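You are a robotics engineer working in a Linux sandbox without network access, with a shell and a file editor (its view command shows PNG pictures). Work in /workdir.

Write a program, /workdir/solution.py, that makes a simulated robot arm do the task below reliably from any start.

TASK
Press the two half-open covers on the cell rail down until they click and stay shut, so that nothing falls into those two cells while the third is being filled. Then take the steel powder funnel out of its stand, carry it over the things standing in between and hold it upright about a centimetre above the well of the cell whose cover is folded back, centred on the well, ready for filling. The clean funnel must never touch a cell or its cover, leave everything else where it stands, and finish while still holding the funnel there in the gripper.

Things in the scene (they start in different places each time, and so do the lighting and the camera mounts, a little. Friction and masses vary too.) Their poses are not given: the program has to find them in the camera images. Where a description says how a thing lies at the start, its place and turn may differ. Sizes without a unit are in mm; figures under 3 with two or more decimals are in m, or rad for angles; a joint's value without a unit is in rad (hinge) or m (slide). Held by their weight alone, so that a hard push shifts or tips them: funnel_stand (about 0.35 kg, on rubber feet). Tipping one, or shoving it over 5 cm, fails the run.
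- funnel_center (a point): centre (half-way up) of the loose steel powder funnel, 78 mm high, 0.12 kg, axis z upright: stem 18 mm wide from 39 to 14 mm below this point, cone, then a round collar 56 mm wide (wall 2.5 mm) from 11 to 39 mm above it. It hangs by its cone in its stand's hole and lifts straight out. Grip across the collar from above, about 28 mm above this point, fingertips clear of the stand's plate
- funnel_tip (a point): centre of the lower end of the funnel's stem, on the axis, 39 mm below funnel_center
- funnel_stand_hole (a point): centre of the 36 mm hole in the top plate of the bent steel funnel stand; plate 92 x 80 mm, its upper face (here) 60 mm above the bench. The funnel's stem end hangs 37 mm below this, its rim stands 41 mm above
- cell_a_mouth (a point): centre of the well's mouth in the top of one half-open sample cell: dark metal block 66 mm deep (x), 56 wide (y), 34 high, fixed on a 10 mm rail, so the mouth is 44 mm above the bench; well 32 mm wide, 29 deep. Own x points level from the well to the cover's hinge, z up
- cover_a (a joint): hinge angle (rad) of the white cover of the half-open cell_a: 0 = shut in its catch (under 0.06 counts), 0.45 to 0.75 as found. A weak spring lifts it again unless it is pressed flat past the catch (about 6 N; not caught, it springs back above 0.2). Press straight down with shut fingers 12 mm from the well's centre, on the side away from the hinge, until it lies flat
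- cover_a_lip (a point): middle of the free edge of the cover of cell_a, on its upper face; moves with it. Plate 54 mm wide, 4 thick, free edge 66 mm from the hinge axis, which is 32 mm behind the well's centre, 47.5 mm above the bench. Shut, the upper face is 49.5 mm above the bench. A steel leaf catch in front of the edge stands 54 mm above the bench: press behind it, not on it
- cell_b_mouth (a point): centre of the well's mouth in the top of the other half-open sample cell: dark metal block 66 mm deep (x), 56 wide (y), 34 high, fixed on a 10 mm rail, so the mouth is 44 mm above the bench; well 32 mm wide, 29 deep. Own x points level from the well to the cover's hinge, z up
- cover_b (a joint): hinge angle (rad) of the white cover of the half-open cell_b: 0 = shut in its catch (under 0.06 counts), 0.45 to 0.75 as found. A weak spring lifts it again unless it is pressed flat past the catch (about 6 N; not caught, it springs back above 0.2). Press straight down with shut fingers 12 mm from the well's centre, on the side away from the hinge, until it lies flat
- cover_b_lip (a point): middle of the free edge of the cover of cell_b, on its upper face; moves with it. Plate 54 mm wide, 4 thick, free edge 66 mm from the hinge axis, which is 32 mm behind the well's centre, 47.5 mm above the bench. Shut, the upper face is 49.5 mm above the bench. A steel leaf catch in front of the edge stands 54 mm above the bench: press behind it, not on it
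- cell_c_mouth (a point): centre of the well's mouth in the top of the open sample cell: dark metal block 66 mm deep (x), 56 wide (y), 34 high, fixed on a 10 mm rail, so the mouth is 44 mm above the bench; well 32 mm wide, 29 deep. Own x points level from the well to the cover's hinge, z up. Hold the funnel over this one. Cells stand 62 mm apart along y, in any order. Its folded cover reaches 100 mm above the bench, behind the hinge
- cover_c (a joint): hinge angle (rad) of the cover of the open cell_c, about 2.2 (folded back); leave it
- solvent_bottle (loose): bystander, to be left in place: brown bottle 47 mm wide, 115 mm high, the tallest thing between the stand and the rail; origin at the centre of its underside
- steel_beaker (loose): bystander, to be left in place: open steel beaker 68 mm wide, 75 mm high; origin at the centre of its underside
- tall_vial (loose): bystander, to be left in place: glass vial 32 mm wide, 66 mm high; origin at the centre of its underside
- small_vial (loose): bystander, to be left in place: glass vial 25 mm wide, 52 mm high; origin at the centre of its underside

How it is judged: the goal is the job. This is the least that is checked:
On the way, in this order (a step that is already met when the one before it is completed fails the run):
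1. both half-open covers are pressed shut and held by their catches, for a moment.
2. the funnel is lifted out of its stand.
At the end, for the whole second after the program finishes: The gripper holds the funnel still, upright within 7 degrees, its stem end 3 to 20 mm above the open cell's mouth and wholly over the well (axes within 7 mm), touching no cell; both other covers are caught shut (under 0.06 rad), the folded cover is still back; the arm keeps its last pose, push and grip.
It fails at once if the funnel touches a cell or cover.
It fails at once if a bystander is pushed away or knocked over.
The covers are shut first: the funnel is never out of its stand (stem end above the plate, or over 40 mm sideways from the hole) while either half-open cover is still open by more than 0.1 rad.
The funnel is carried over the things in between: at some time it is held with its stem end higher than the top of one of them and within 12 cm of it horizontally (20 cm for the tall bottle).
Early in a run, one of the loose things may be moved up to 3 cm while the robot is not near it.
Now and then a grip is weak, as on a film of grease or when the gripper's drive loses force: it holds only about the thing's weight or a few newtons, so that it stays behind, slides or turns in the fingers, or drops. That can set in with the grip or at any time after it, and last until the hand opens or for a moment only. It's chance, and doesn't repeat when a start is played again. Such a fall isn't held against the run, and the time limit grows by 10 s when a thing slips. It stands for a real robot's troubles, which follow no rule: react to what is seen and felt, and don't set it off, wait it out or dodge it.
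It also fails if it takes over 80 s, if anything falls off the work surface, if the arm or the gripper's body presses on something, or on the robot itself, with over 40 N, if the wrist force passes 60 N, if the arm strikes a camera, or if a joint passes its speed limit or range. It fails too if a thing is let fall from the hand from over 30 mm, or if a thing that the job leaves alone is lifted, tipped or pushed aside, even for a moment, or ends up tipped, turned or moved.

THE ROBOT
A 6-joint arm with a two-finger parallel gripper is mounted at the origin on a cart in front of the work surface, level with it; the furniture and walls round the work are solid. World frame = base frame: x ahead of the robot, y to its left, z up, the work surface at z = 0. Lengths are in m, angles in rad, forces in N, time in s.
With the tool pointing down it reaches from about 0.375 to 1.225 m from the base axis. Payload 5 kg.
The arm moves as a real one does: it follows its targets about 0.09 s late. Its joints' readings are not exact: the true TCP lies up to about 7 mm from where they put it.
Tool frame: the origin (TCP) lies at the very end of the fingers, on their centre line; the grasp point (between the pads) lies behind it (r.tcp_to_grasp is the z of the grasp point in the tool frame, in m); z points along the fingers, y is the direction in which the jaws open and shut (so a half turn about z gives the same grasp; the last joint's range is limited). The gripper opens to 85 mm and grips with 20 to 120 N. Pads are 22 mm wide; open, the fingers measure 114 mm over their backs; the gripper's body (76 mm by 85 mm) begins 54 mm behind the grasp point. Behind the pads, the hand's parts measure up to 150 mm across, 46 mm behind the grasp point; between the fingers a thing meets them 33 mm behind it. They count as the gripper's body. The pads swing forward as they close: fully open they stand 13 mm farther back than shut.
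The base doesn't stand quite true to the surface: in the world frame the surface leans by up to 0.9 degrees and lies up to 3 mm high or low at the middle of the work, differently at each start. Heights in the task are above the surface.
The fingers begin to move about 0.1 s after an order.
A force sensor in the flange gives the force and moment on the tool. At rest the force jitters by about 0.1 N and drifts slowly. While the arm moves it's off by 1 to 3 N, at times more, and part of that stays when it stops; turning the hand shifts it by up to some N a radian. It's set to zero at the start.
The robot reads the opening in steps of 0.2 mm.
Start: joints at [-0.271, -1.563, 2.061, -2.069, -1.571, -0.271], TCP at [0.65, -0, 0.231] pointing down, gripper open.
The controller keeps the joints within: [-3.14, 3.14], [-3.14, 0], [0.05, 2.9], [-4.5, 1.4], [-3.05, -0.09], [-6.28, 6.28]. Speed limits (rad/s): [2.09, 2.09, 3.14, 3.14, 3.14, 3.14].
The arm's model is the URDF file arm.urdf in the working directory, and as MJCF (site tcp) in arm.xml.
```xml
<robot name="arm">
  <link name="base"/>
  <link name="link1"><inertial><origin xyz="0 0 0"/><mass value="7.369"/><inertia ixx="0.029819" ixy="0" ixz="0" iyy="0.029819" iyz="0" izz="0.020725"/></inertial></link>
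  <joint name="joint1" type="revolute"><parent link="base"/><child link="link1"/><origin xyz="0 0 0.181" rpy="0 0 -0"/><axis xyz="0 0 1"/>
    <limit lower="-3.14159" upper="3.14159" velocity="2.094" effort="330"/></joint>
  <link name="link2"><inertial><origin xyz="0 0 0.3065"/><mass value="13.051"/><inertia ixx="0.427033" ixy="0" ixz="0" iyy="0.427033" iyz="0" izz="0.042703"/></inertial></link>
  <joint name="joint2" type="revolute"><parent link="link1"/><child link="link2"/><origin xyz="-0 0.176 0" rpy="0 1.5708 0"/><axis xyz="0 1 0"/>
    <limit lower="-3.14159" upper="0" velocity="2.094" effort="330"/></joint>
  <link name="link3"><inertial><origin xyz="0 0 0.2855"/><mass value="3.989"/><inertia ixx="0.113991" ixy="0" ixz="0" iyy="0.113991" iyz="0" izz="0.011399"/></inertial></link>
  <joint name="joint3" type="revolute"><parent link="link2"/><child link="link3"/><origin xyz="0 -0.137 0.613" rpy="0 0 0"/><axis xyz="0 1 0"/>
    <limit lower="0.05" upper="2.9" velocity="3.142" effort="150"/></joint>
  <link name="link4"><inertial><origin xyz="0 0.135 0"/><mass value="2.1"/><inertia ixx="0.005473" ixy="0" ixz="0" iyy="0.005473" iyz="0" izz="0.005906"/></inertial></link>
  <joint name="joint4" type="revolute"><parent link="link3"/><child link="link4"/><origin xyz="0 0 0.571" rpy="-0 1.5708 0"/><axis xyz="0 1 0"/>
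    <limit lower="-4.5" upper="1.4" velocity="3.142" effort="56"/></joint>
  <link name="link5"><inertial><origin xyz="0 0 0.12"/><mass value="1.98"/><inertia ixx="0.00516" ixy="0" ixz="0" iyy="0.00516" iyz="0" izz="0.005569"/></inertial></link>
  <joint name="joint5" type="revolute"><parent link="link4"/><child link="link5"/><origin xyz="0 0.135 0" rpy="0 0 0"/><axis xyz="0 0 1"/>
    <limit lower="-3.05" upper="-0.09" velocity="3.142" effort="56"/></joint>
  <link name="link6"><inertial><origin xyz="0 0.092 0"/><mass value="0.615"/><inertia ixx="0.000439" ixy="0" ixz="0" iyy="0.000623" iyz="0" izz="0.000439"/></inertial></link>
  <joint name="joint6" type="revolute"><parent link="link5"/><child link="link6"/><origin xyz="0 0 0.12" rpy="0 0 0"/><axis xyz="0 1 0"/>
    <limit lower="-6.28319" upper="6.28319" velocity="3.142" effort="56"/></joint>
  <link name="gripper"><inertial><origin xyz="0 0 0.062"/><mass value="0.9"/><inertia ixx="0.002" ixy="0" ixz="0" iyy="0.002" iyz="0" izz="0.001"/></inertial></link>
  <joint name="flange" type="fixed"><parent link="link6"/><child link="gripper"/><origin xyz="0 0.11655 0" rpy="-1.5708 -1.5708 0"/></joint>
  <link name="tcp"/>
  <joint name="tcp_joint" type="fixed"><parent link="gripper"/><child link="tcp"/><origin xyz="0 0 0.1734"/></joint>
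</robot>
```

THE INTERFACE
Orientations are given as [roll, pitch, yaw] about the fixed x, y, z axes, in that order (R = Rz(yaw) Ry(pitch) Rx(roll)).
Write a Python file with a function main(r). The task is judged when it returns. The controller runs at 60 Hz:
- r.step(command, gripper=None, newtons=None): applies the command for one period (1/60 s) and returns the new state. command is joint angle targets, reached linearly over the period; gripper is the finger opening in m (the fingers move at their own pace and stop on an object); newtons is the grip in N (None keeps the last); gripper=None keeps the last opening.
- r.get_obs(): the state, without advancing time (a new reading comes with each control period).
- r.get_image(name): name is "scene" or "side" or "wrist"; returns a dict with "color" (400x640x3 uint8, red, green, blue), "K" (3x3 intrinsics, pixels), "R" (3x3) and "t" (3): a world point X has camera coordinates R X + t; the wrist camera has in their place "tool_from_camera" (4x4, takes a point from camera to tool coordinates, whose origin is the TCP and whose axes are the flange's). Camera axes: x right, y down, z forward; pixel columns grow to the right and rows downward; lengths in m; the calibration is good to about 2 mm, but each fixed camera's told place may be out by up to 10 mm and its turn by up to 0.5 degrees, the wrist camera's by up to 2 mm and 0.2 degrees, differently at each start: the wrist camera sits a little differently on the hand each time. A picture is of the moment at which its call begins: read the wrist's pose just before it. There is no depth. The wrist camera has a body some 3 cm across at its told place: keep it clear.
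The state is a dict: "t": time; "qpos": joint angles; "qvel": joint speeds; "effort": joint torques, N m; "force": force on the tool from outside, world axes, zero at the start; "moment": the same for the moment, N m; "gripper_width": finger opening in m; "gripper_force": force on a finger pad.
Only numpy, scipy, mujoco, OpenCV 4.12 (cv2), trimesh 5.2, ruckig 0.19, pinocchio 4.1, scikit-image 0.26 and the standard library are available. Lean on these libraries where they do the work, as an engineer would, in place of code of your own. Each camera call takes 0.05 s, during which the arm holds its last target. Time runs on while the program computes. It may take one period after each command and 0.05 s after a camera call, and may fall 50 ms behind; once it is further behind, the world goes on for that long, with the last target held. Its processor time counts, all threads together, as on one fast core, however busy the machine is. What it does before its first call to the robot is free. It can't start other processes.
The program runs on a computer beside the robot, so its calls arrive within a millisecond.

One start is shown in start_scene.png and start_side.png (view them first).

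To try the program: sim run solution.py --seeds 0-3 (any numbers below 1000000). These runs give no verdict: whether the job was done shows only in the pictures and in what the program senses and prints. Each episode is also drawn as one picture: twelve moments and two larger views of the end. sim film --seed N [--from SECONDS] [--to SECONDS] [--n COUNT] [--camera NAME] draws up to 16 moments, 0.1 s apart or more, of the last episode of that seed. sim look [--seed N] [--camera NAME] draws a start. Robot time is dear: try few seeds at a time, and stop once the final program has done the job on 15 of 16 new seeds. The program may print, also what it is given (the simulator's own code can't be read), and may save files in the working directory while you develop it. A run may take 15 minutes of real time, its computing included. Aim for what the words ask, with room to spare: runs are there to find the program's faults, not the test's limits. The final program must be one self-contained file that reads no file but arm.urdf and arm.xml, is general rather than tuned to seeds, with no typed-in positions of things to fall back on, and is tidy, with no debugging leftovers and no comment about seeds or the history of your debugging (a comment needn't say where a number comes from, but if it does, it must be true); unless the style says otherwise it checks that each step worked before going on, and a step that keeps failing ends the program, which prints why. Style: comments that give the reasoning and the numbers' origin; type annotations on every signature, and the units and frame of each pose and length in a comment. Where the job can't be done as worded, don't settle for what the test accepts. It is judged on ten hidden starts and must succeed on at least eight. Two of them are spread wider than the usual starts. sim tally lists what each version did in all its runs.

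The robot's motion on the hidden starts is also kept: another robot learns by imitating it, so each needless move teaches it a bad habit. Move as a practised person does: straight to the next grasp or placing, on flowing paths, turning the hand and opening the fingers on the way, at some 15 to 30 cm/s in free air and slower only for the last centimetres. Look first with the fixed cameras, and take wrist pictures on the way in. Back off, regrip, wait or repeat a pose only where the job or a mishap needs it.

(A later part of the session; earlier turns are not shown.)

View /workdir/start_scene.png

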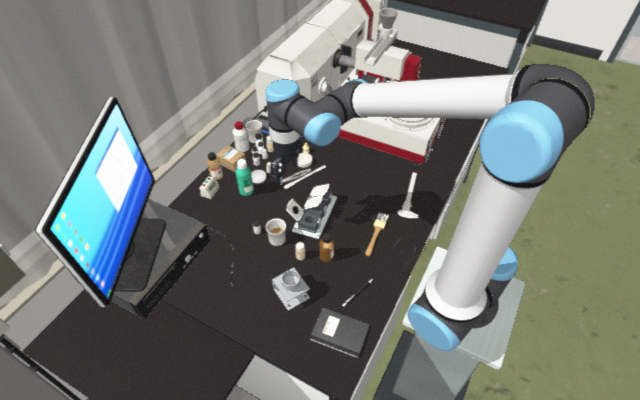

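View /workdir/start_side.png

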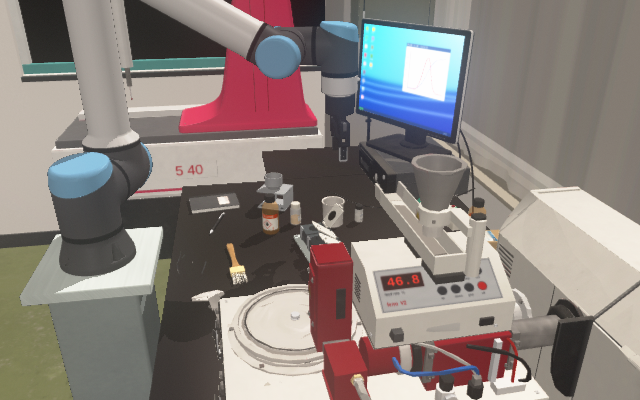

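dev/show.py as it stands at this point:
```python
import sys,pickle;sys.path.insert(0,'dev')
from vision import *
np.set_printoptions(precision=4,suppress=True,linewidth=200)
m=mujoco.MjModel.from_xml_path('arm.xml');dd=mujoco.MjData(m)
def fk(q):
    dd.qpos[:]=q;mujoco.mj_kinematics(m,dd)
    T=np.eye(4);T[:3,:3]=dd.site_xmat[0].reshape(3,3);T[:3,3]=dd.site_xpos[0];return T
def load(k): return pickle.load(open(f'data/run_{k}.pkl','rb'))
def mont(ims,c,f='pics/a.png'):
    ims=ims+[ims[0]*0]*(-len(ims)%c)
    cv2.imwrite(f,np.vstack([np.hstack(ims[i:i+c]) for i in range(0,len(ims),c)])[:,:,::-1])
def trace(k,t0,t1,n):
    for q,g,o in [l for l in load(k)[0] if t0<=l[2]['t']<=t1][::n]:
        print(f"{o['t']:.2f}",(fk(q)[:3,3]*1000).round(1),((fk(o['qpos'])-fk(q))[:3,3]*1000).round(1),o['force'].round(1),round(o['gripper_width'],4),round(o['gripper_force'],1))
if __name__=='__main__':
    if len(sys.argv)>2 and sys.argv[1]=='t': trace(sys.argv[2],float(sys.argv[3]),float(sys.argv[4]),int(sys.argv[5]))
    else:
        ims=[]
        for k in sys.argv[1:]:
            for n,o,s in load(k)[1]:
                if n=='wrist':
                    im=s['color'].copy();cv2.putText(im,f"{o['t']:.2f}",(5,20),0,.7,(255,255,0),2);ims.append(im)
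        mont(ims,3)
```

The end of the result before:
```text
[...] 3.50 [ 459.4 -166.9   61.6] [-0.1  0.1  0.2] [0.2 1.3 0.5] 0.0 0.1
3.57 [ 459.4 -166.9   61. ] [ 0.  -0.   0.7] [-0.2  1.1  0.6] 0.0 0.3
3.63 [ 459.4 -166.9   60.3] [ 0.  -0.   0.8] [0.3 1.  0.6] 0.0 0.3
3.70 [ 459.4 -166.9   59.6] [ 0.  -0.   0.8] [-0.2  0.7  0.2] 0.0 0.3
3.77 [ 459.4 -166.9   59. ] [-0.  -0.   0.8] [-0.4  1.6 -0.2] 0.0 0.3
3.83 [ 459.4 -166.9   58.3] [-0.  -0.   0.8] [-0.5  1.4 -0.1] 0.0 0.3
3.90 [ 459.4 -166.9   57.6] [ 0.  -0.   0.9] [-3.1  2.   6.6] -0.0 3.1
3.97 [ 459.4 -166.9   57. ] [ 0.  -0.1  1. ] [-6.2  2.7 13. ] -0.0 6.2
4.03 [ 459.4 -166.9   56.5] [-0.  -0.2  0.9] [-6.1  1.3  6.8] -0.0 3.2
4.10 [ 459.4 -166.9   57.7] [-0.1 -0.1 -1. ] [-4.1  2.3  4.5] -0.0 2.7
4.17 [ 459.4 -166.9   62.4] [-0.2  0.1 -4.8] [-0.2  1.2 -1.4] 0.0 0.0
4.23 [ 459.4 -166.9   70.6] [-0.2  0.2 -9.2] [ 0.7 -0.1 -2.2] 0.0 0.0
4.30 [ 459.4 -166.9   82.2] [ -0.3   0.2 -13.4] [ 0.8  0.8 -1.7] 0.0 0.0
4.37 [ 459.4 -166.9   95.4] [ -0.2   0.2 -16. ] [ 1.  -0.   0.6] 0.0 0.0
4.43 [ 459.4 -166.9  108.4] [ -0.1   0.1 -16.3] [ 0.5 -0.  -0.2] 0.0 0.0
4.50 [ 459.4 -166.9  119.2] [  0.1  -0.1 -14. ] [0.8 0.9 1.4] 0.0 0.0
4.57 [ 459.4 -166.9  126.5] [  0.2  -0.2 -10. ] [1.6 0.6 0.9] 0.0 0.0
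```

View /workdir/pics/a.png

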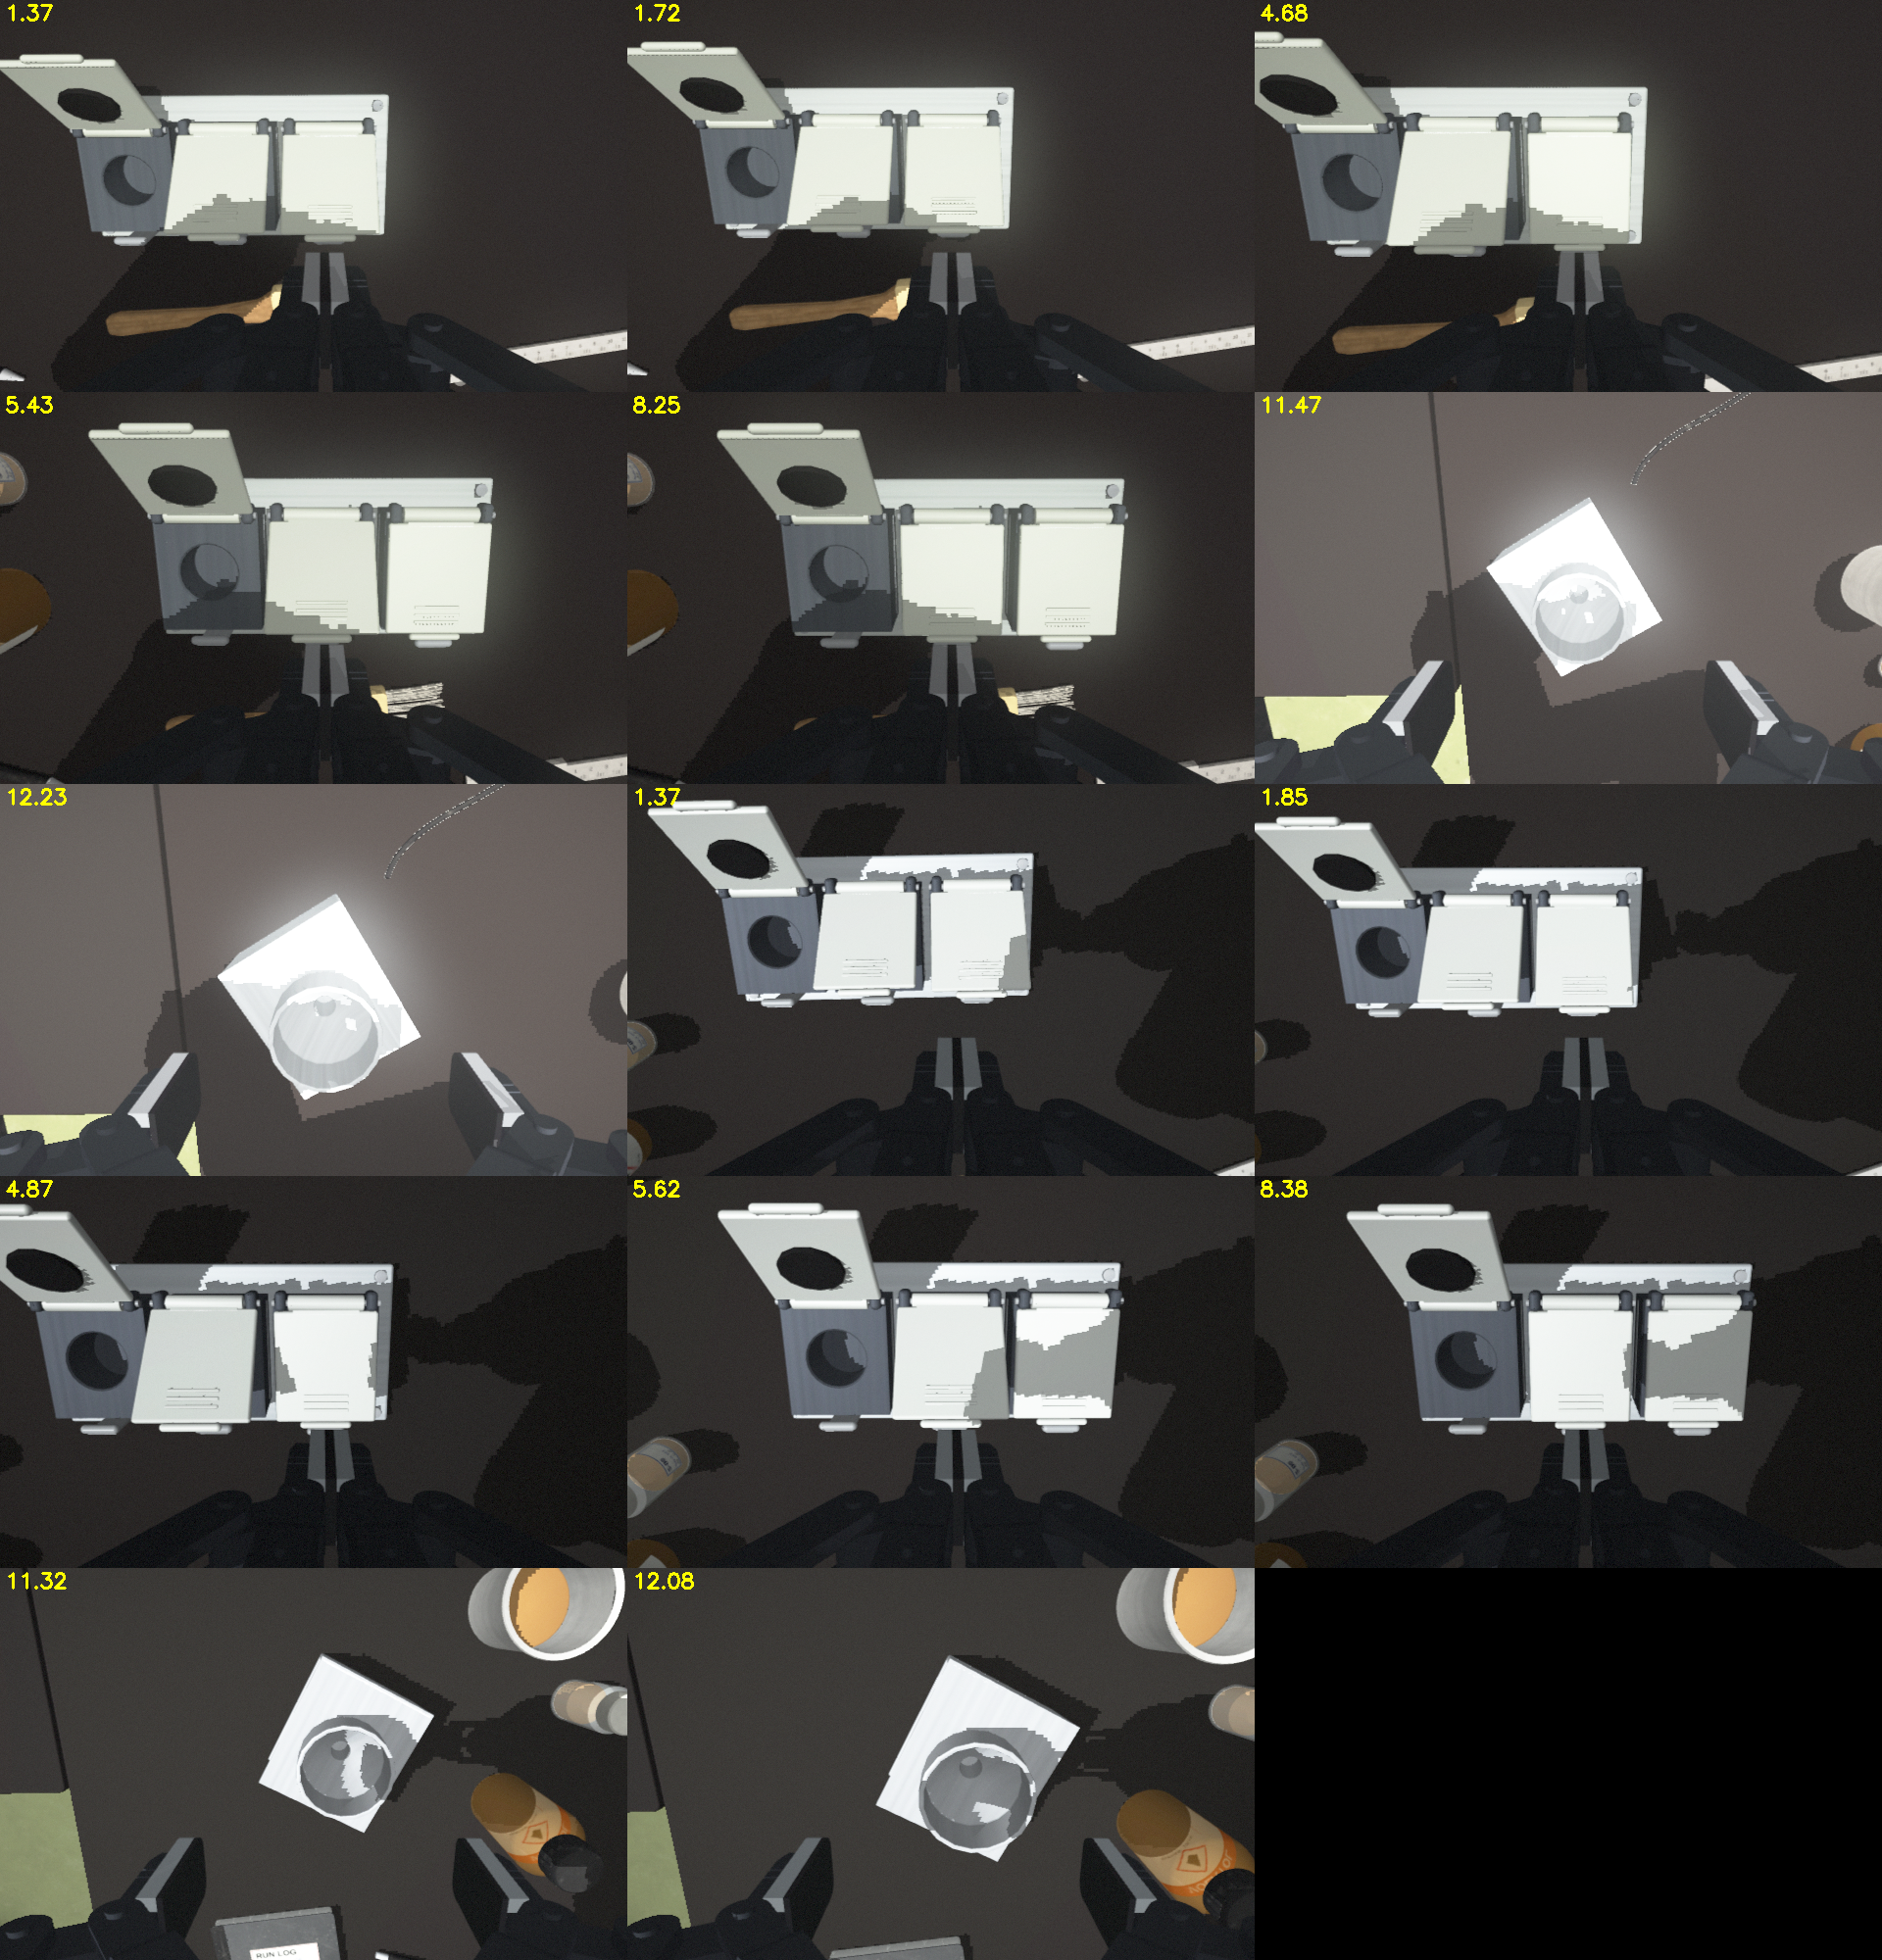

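```bash
cd /workdir; cat > dev/t2.py <<'E'
from show import *
ims=[];fs=[]
for k,p in [('213736531',[ 0.4693,-0.1046,0.0012,0.0337,0.5561,0.6337,2.2197]),('213735458',[ 0.599,-0.1422,-0.0019,-0.1997,0.6288,0.638,2.249])]:
    W=[make_view(s,fk(o['qpos'])) for n,o,s in load(k)[1] if n=='wrist']
    for i,v in enumerate(W[:5]):
        grey=v.colour.mean(2).astype(np.float32);q=np.array(p)
        if i>=2:q[4]=0.1
        if i>=4:q[5]=0.1
        e,q=fit(v,grey,rail_model,q,[.02,.02,.02,.1,.3,.3,.1],(12,8,5,3),4);print(e,q)
        if i in(0,4):
            im=cv2.resize(v.colour,None,fx=2,fy=2);draw(im,v,rail_model(q));ims.append(im[:560,:1040])
    fs+= [cv2.resize(v.colour[80:340,190:470],None,fx=3,fy=3,interpolation=cv2.INTER_CUBIC) for v in W[5:]]
mont(ims,2);mont(fs,2,'pics/b.png')
E
python dev/t2.py;python dev/show.py t 213736531 3.8 4.2 1;python dev/show.py t 213735458 7.5 7.95 1
```

View /workdir/pics/a.png

View /workdir/pics/b.png

```text
0.5722772277227722 [ 0.4693 -0.1045  0.0012  0.0339  0.5101  0.6309  2.2202]
0.5465346534653466 [ 0.4693 -0.1046  0.0009  0.0363  0.5503  0.646   2.2247]
0.4990825688073395 [ 0.4693 -0.1043  0.0021  0.0353  0.105   0.6211  2.2057]
0.5505226480836237 [ 0.4697 -0.1047  0.0009  0.0342  0.0983  0.6069  2.2226]
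0.5630397236614854 [ 0.4695 -0.1044  0.0005  0.0352  0.1136  0.1278  2.2263]
0.6003861003861004 [ 0.5991 -0.1422 -0.0019 -0.1999  0.661   0.6346  2.2495]
0.5615079365079365 [ 0.5989 -0.1423 -0.0017 -0.2     0.6802  0.6436  2.2511]
0.48175182481751827 [ 0.5988 -0.142  -0.0005 -0.2016  0.1256  0.6197  2.2498]
0.47750865051903113 [ 0.599  -0.1425 -0.0011 -0.2012  0.0659  0.6114  2.2508]
0.4888507718696398 [ 0.5987 -0.1424 -0.0015 -0.1997  0.0971  0.1555  2.2569]
3.80 [ 459.4 -166.9   58.6] [ 0.  -0.   0.8] [0.1 1.4 0.2] 0.0 0.3
3.82 [ 459.4 -166.9   58.5] [-0.  -0.   0.8] [ 0.3  1.3 -0.1] 0.0 0.3
3.83 [ 459.4 -166.9   58.3] [-0.  -0.   0.8] [-0.5  1.4 -0.1] 0.0 0.3
3.85 [ 459.4 -166.9   58.1] [-0.  -0.   0.8] [-0.2  1.6  0.1] 0.0 0.3
3.87 [ 459.4 -166.9   58. ] [-0.  -0.   0.8] [-0.8  1.4  0.6] 0.0 0.6
3.88 [ 459.4 -166.9   57.8] [-0.  -0.   0.8] [-1.2  1.3  3.5] -0.0 1.8
3.90 [ 459.4 -166.9   57.6] [ 0.  -0.   0.9] [-3.1  2.   6.6] -0.0 3.1
3.92 [ 459.4 -166.9   57.5] [ 0.  -0.1  0.9] [-4.3  2.9  9.4] -0.0 4.4
3.93 [ 459.4 -166.9   57.3] [ 0.  -0.1  0.9] [-5.1  2.9 10.5] -0.0 4.8
3.95 [ 459.4 -166.9   57.1] [ 0.  -0.1  1. ] [-5.6  2.2 10.4] -0.0 5.0
3.97 [ 459.4 -166.9   57. ] [ 0.  -0.1  1. ] [-6.2  2.7 13. ] -0.0 6.2
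3.98 [ 459.4 -166.9   56.8] [ 0.  -0.2  1. ] [-8.   3.7 16.7] -0.0 7.7
4.00 [ 459.4 -166.9   56.6] [ 0.  -0.2  1. ] [-9.4  4.3 18.8] -0.0 8.7
4.02 [ 459.4 -166.9   56.5] [ 0.  -0.2  1. ] [-7.4  2.6  9.2] -0.0 4.0
4.03 [ 459.4 -166.9   56.5] [-0.  -0.2  0.9] [-6.1  1.3  6.8] -0.0 3.2
4.05 [ 459.4 -166.9   56.5] [-0.1 -0.2  0.6] [-6.   1.1  7.5] -0.0 3.6
4.07 [ 459.4 -166.9   56.7] [-0.1 -0.2  0.2] [-4.2  2.4  5.7] -0.0 2.5
4.08 [ 459.4 -166.9   57.1] [-0.1 -0.1 -0.3] [-4.3  2.6  5. ] -0.0 2.5
4.10 [ 459.4 -166.9   57.7] [-0.1 -0.1 -1. ] [-4.1  2.3  4.5] -0.0 2.7
4.12 [ 459.4 -166.9   58.6] [-0.1  0.  -1.8] [-2.9  1.8  3.5] -0.0 2.0
4.13 [ 459.4 -166.9   59.6] [-0.2  0.  -2.7] [-0.5  1.1 -0.5] -0.0 0.4
4.15 [ 459.4 -166.9   60.9] [-0.2  0.1 -3.7] [ 0.4  1.  -1. ] -0.0 0.0
4.17 [ 459.4 -166.9   62.4] [-0.2  0.1 -4.8] [-0.2  1.2 -1.4] 0.0 0.0
4.18 [ 459.4 -166.9   64.1] [-0.2  0.1 -5.9] [ 0.3  0.5 -1.3] 0.0 0.0
4.20 [ 459.4 -166.9   66.1] [-0.2  0.1 -7. ] [ 0.  -0.  -1.5] 0.0 0.0
7.50 [ 587.3 -139.9   56. ] [-0.   0.   0.8] [-1.1 -0.1  1. ] 0.0 0.3
7.52 [ 587.3 -139.9   55.8] [0.  0.  0.8] [-0.9 -0.1  0.7] 0.0 0.3
7.53 [ 587.3 -139.9   55.6] [-0.  -0.   0.8] [-0.7 -0.6  1.3] 0.0 0.3
7.55 [ 587.3 -139.9   55.5] [-0.   0.   0.8] [-1.1 -0.4  1.3] 0.0 0.3
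7.57 [ 587.3 -139.9   55.3] [-0.  -0.   0.8] [-1.4 -0.2  1.4] 0.0 0.4
7.58 [ 587.3 -139.9   55.1] [-0.  -0.   0.8] [-1.6  0.   3.4] 0.0 1.4
7.60 [ 587.3 -139.9   55. ] [-0.  -0.   0.8] [-2.9  0.4  6.2] 0.0 2.7
7.62 [ 587.3 -139.9   54.8] [ 0.  -0.   0.9] [-4.2  0.5  8.9] -0.0 4.0
7.63 [ 587.3 -139.9   54.6] [ 0.  -0.   0.9] [-5.8  1.3 10.9] -0.0 5.1
7.65 [ 587.3 -139.9   54.5] [ 0.  -0.1  1. ] [-6.5  0.9 10.2] -0.0 4.6
7.67 [ 587.3 -139.9   54.3] [ 0.  -0.1  1. ] [-6.8  1.6 12.4] -0.0 5.9
7.68 [ 587.3 -139.9   54.1] [ 0.  -0.1  1. ] [-8.2  1.2 15.4] -0.0 7.2
7.70 [ 587.3 -139.9   54. ] [ 0.1 -0.1  1.1] [-9.7  2.9 18.3] -0.0 8.8
7.72 [ 587.3 -139.9   53.9] [ 0.1 -0.1  1.1] [-9.6  2.3 13.6] -0.0 6.0
7.73 [ 587.3 -139.9   53.8] [ 0.  -0.1  0.9] [-6.4  0.9  7. ] -0.0 3.4
7.75 [ 587.3 -139.9   53.9] [-0.  -0.   0.6] [-5.4  0.3  6.1] -0.0 3.2
7.77 [ 587.3 -139.9   54.1] [-0.1 -0.   0.3] [-5.6  0.4  7.5] -0.0 3.8
7.78 [ 587.3 -139.9   54.5] [-0.1 -0.  -0.2] [-5.7  0.6  6.4] -0.0 3.0
7.80 [ 587.3 -139.9   55.1] [-0.1 -0.  -0.9] [-3.3  0.8  2.8] -0.0 1.5
7.82 [ 587.3 -139.9   55.9] [-0.1  0.  -1.8] [-1.7  0.3  1.1] -0.0 0.8
7.83 [ 587.3 -139.9   57. ] [-0.2  0.1 -2.7] [-0.5 -1.  -0.8] 0.0 0.0
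7.85 [ 587.3 -139.9   58.3] [-0.2  0.1 -3.7] [-0.9 -0.7 -1.2] 0.0 0.0
7.87 [ 587.3 -139.9   59.8] [-0.2  0.1 -4.8] [-1.  -0.6 -1.1] 0.0 0.0
7.88 [ 587.3 -139.9   61.5] [-0.2  0.1 -5.9] [-0.8 -1.6 -1.3] 0.0 0.0
7.90 [ 587.3 -139.9   63.4] [-0.2  0.1 -7. ] [-1.5 -1.5 -1.7] 0.0 0.0
7.92 [ 587.3 -139.9   65.6] [-0.3  0.1 -8.1] [-0.3 -1.3 -1.5] 0.0 0.0
7.93 [ 587.3 -139.9   68. ] [-0.3  0.1 -9.2] [-0.9 -1.4 -1.4] 0.0 0.0
7.95 [ 587.3 -139.9   70.6] [ -0.3   0.1 -10.4] [-1.2 -1.3 -1.4] 0.0 0.0
```

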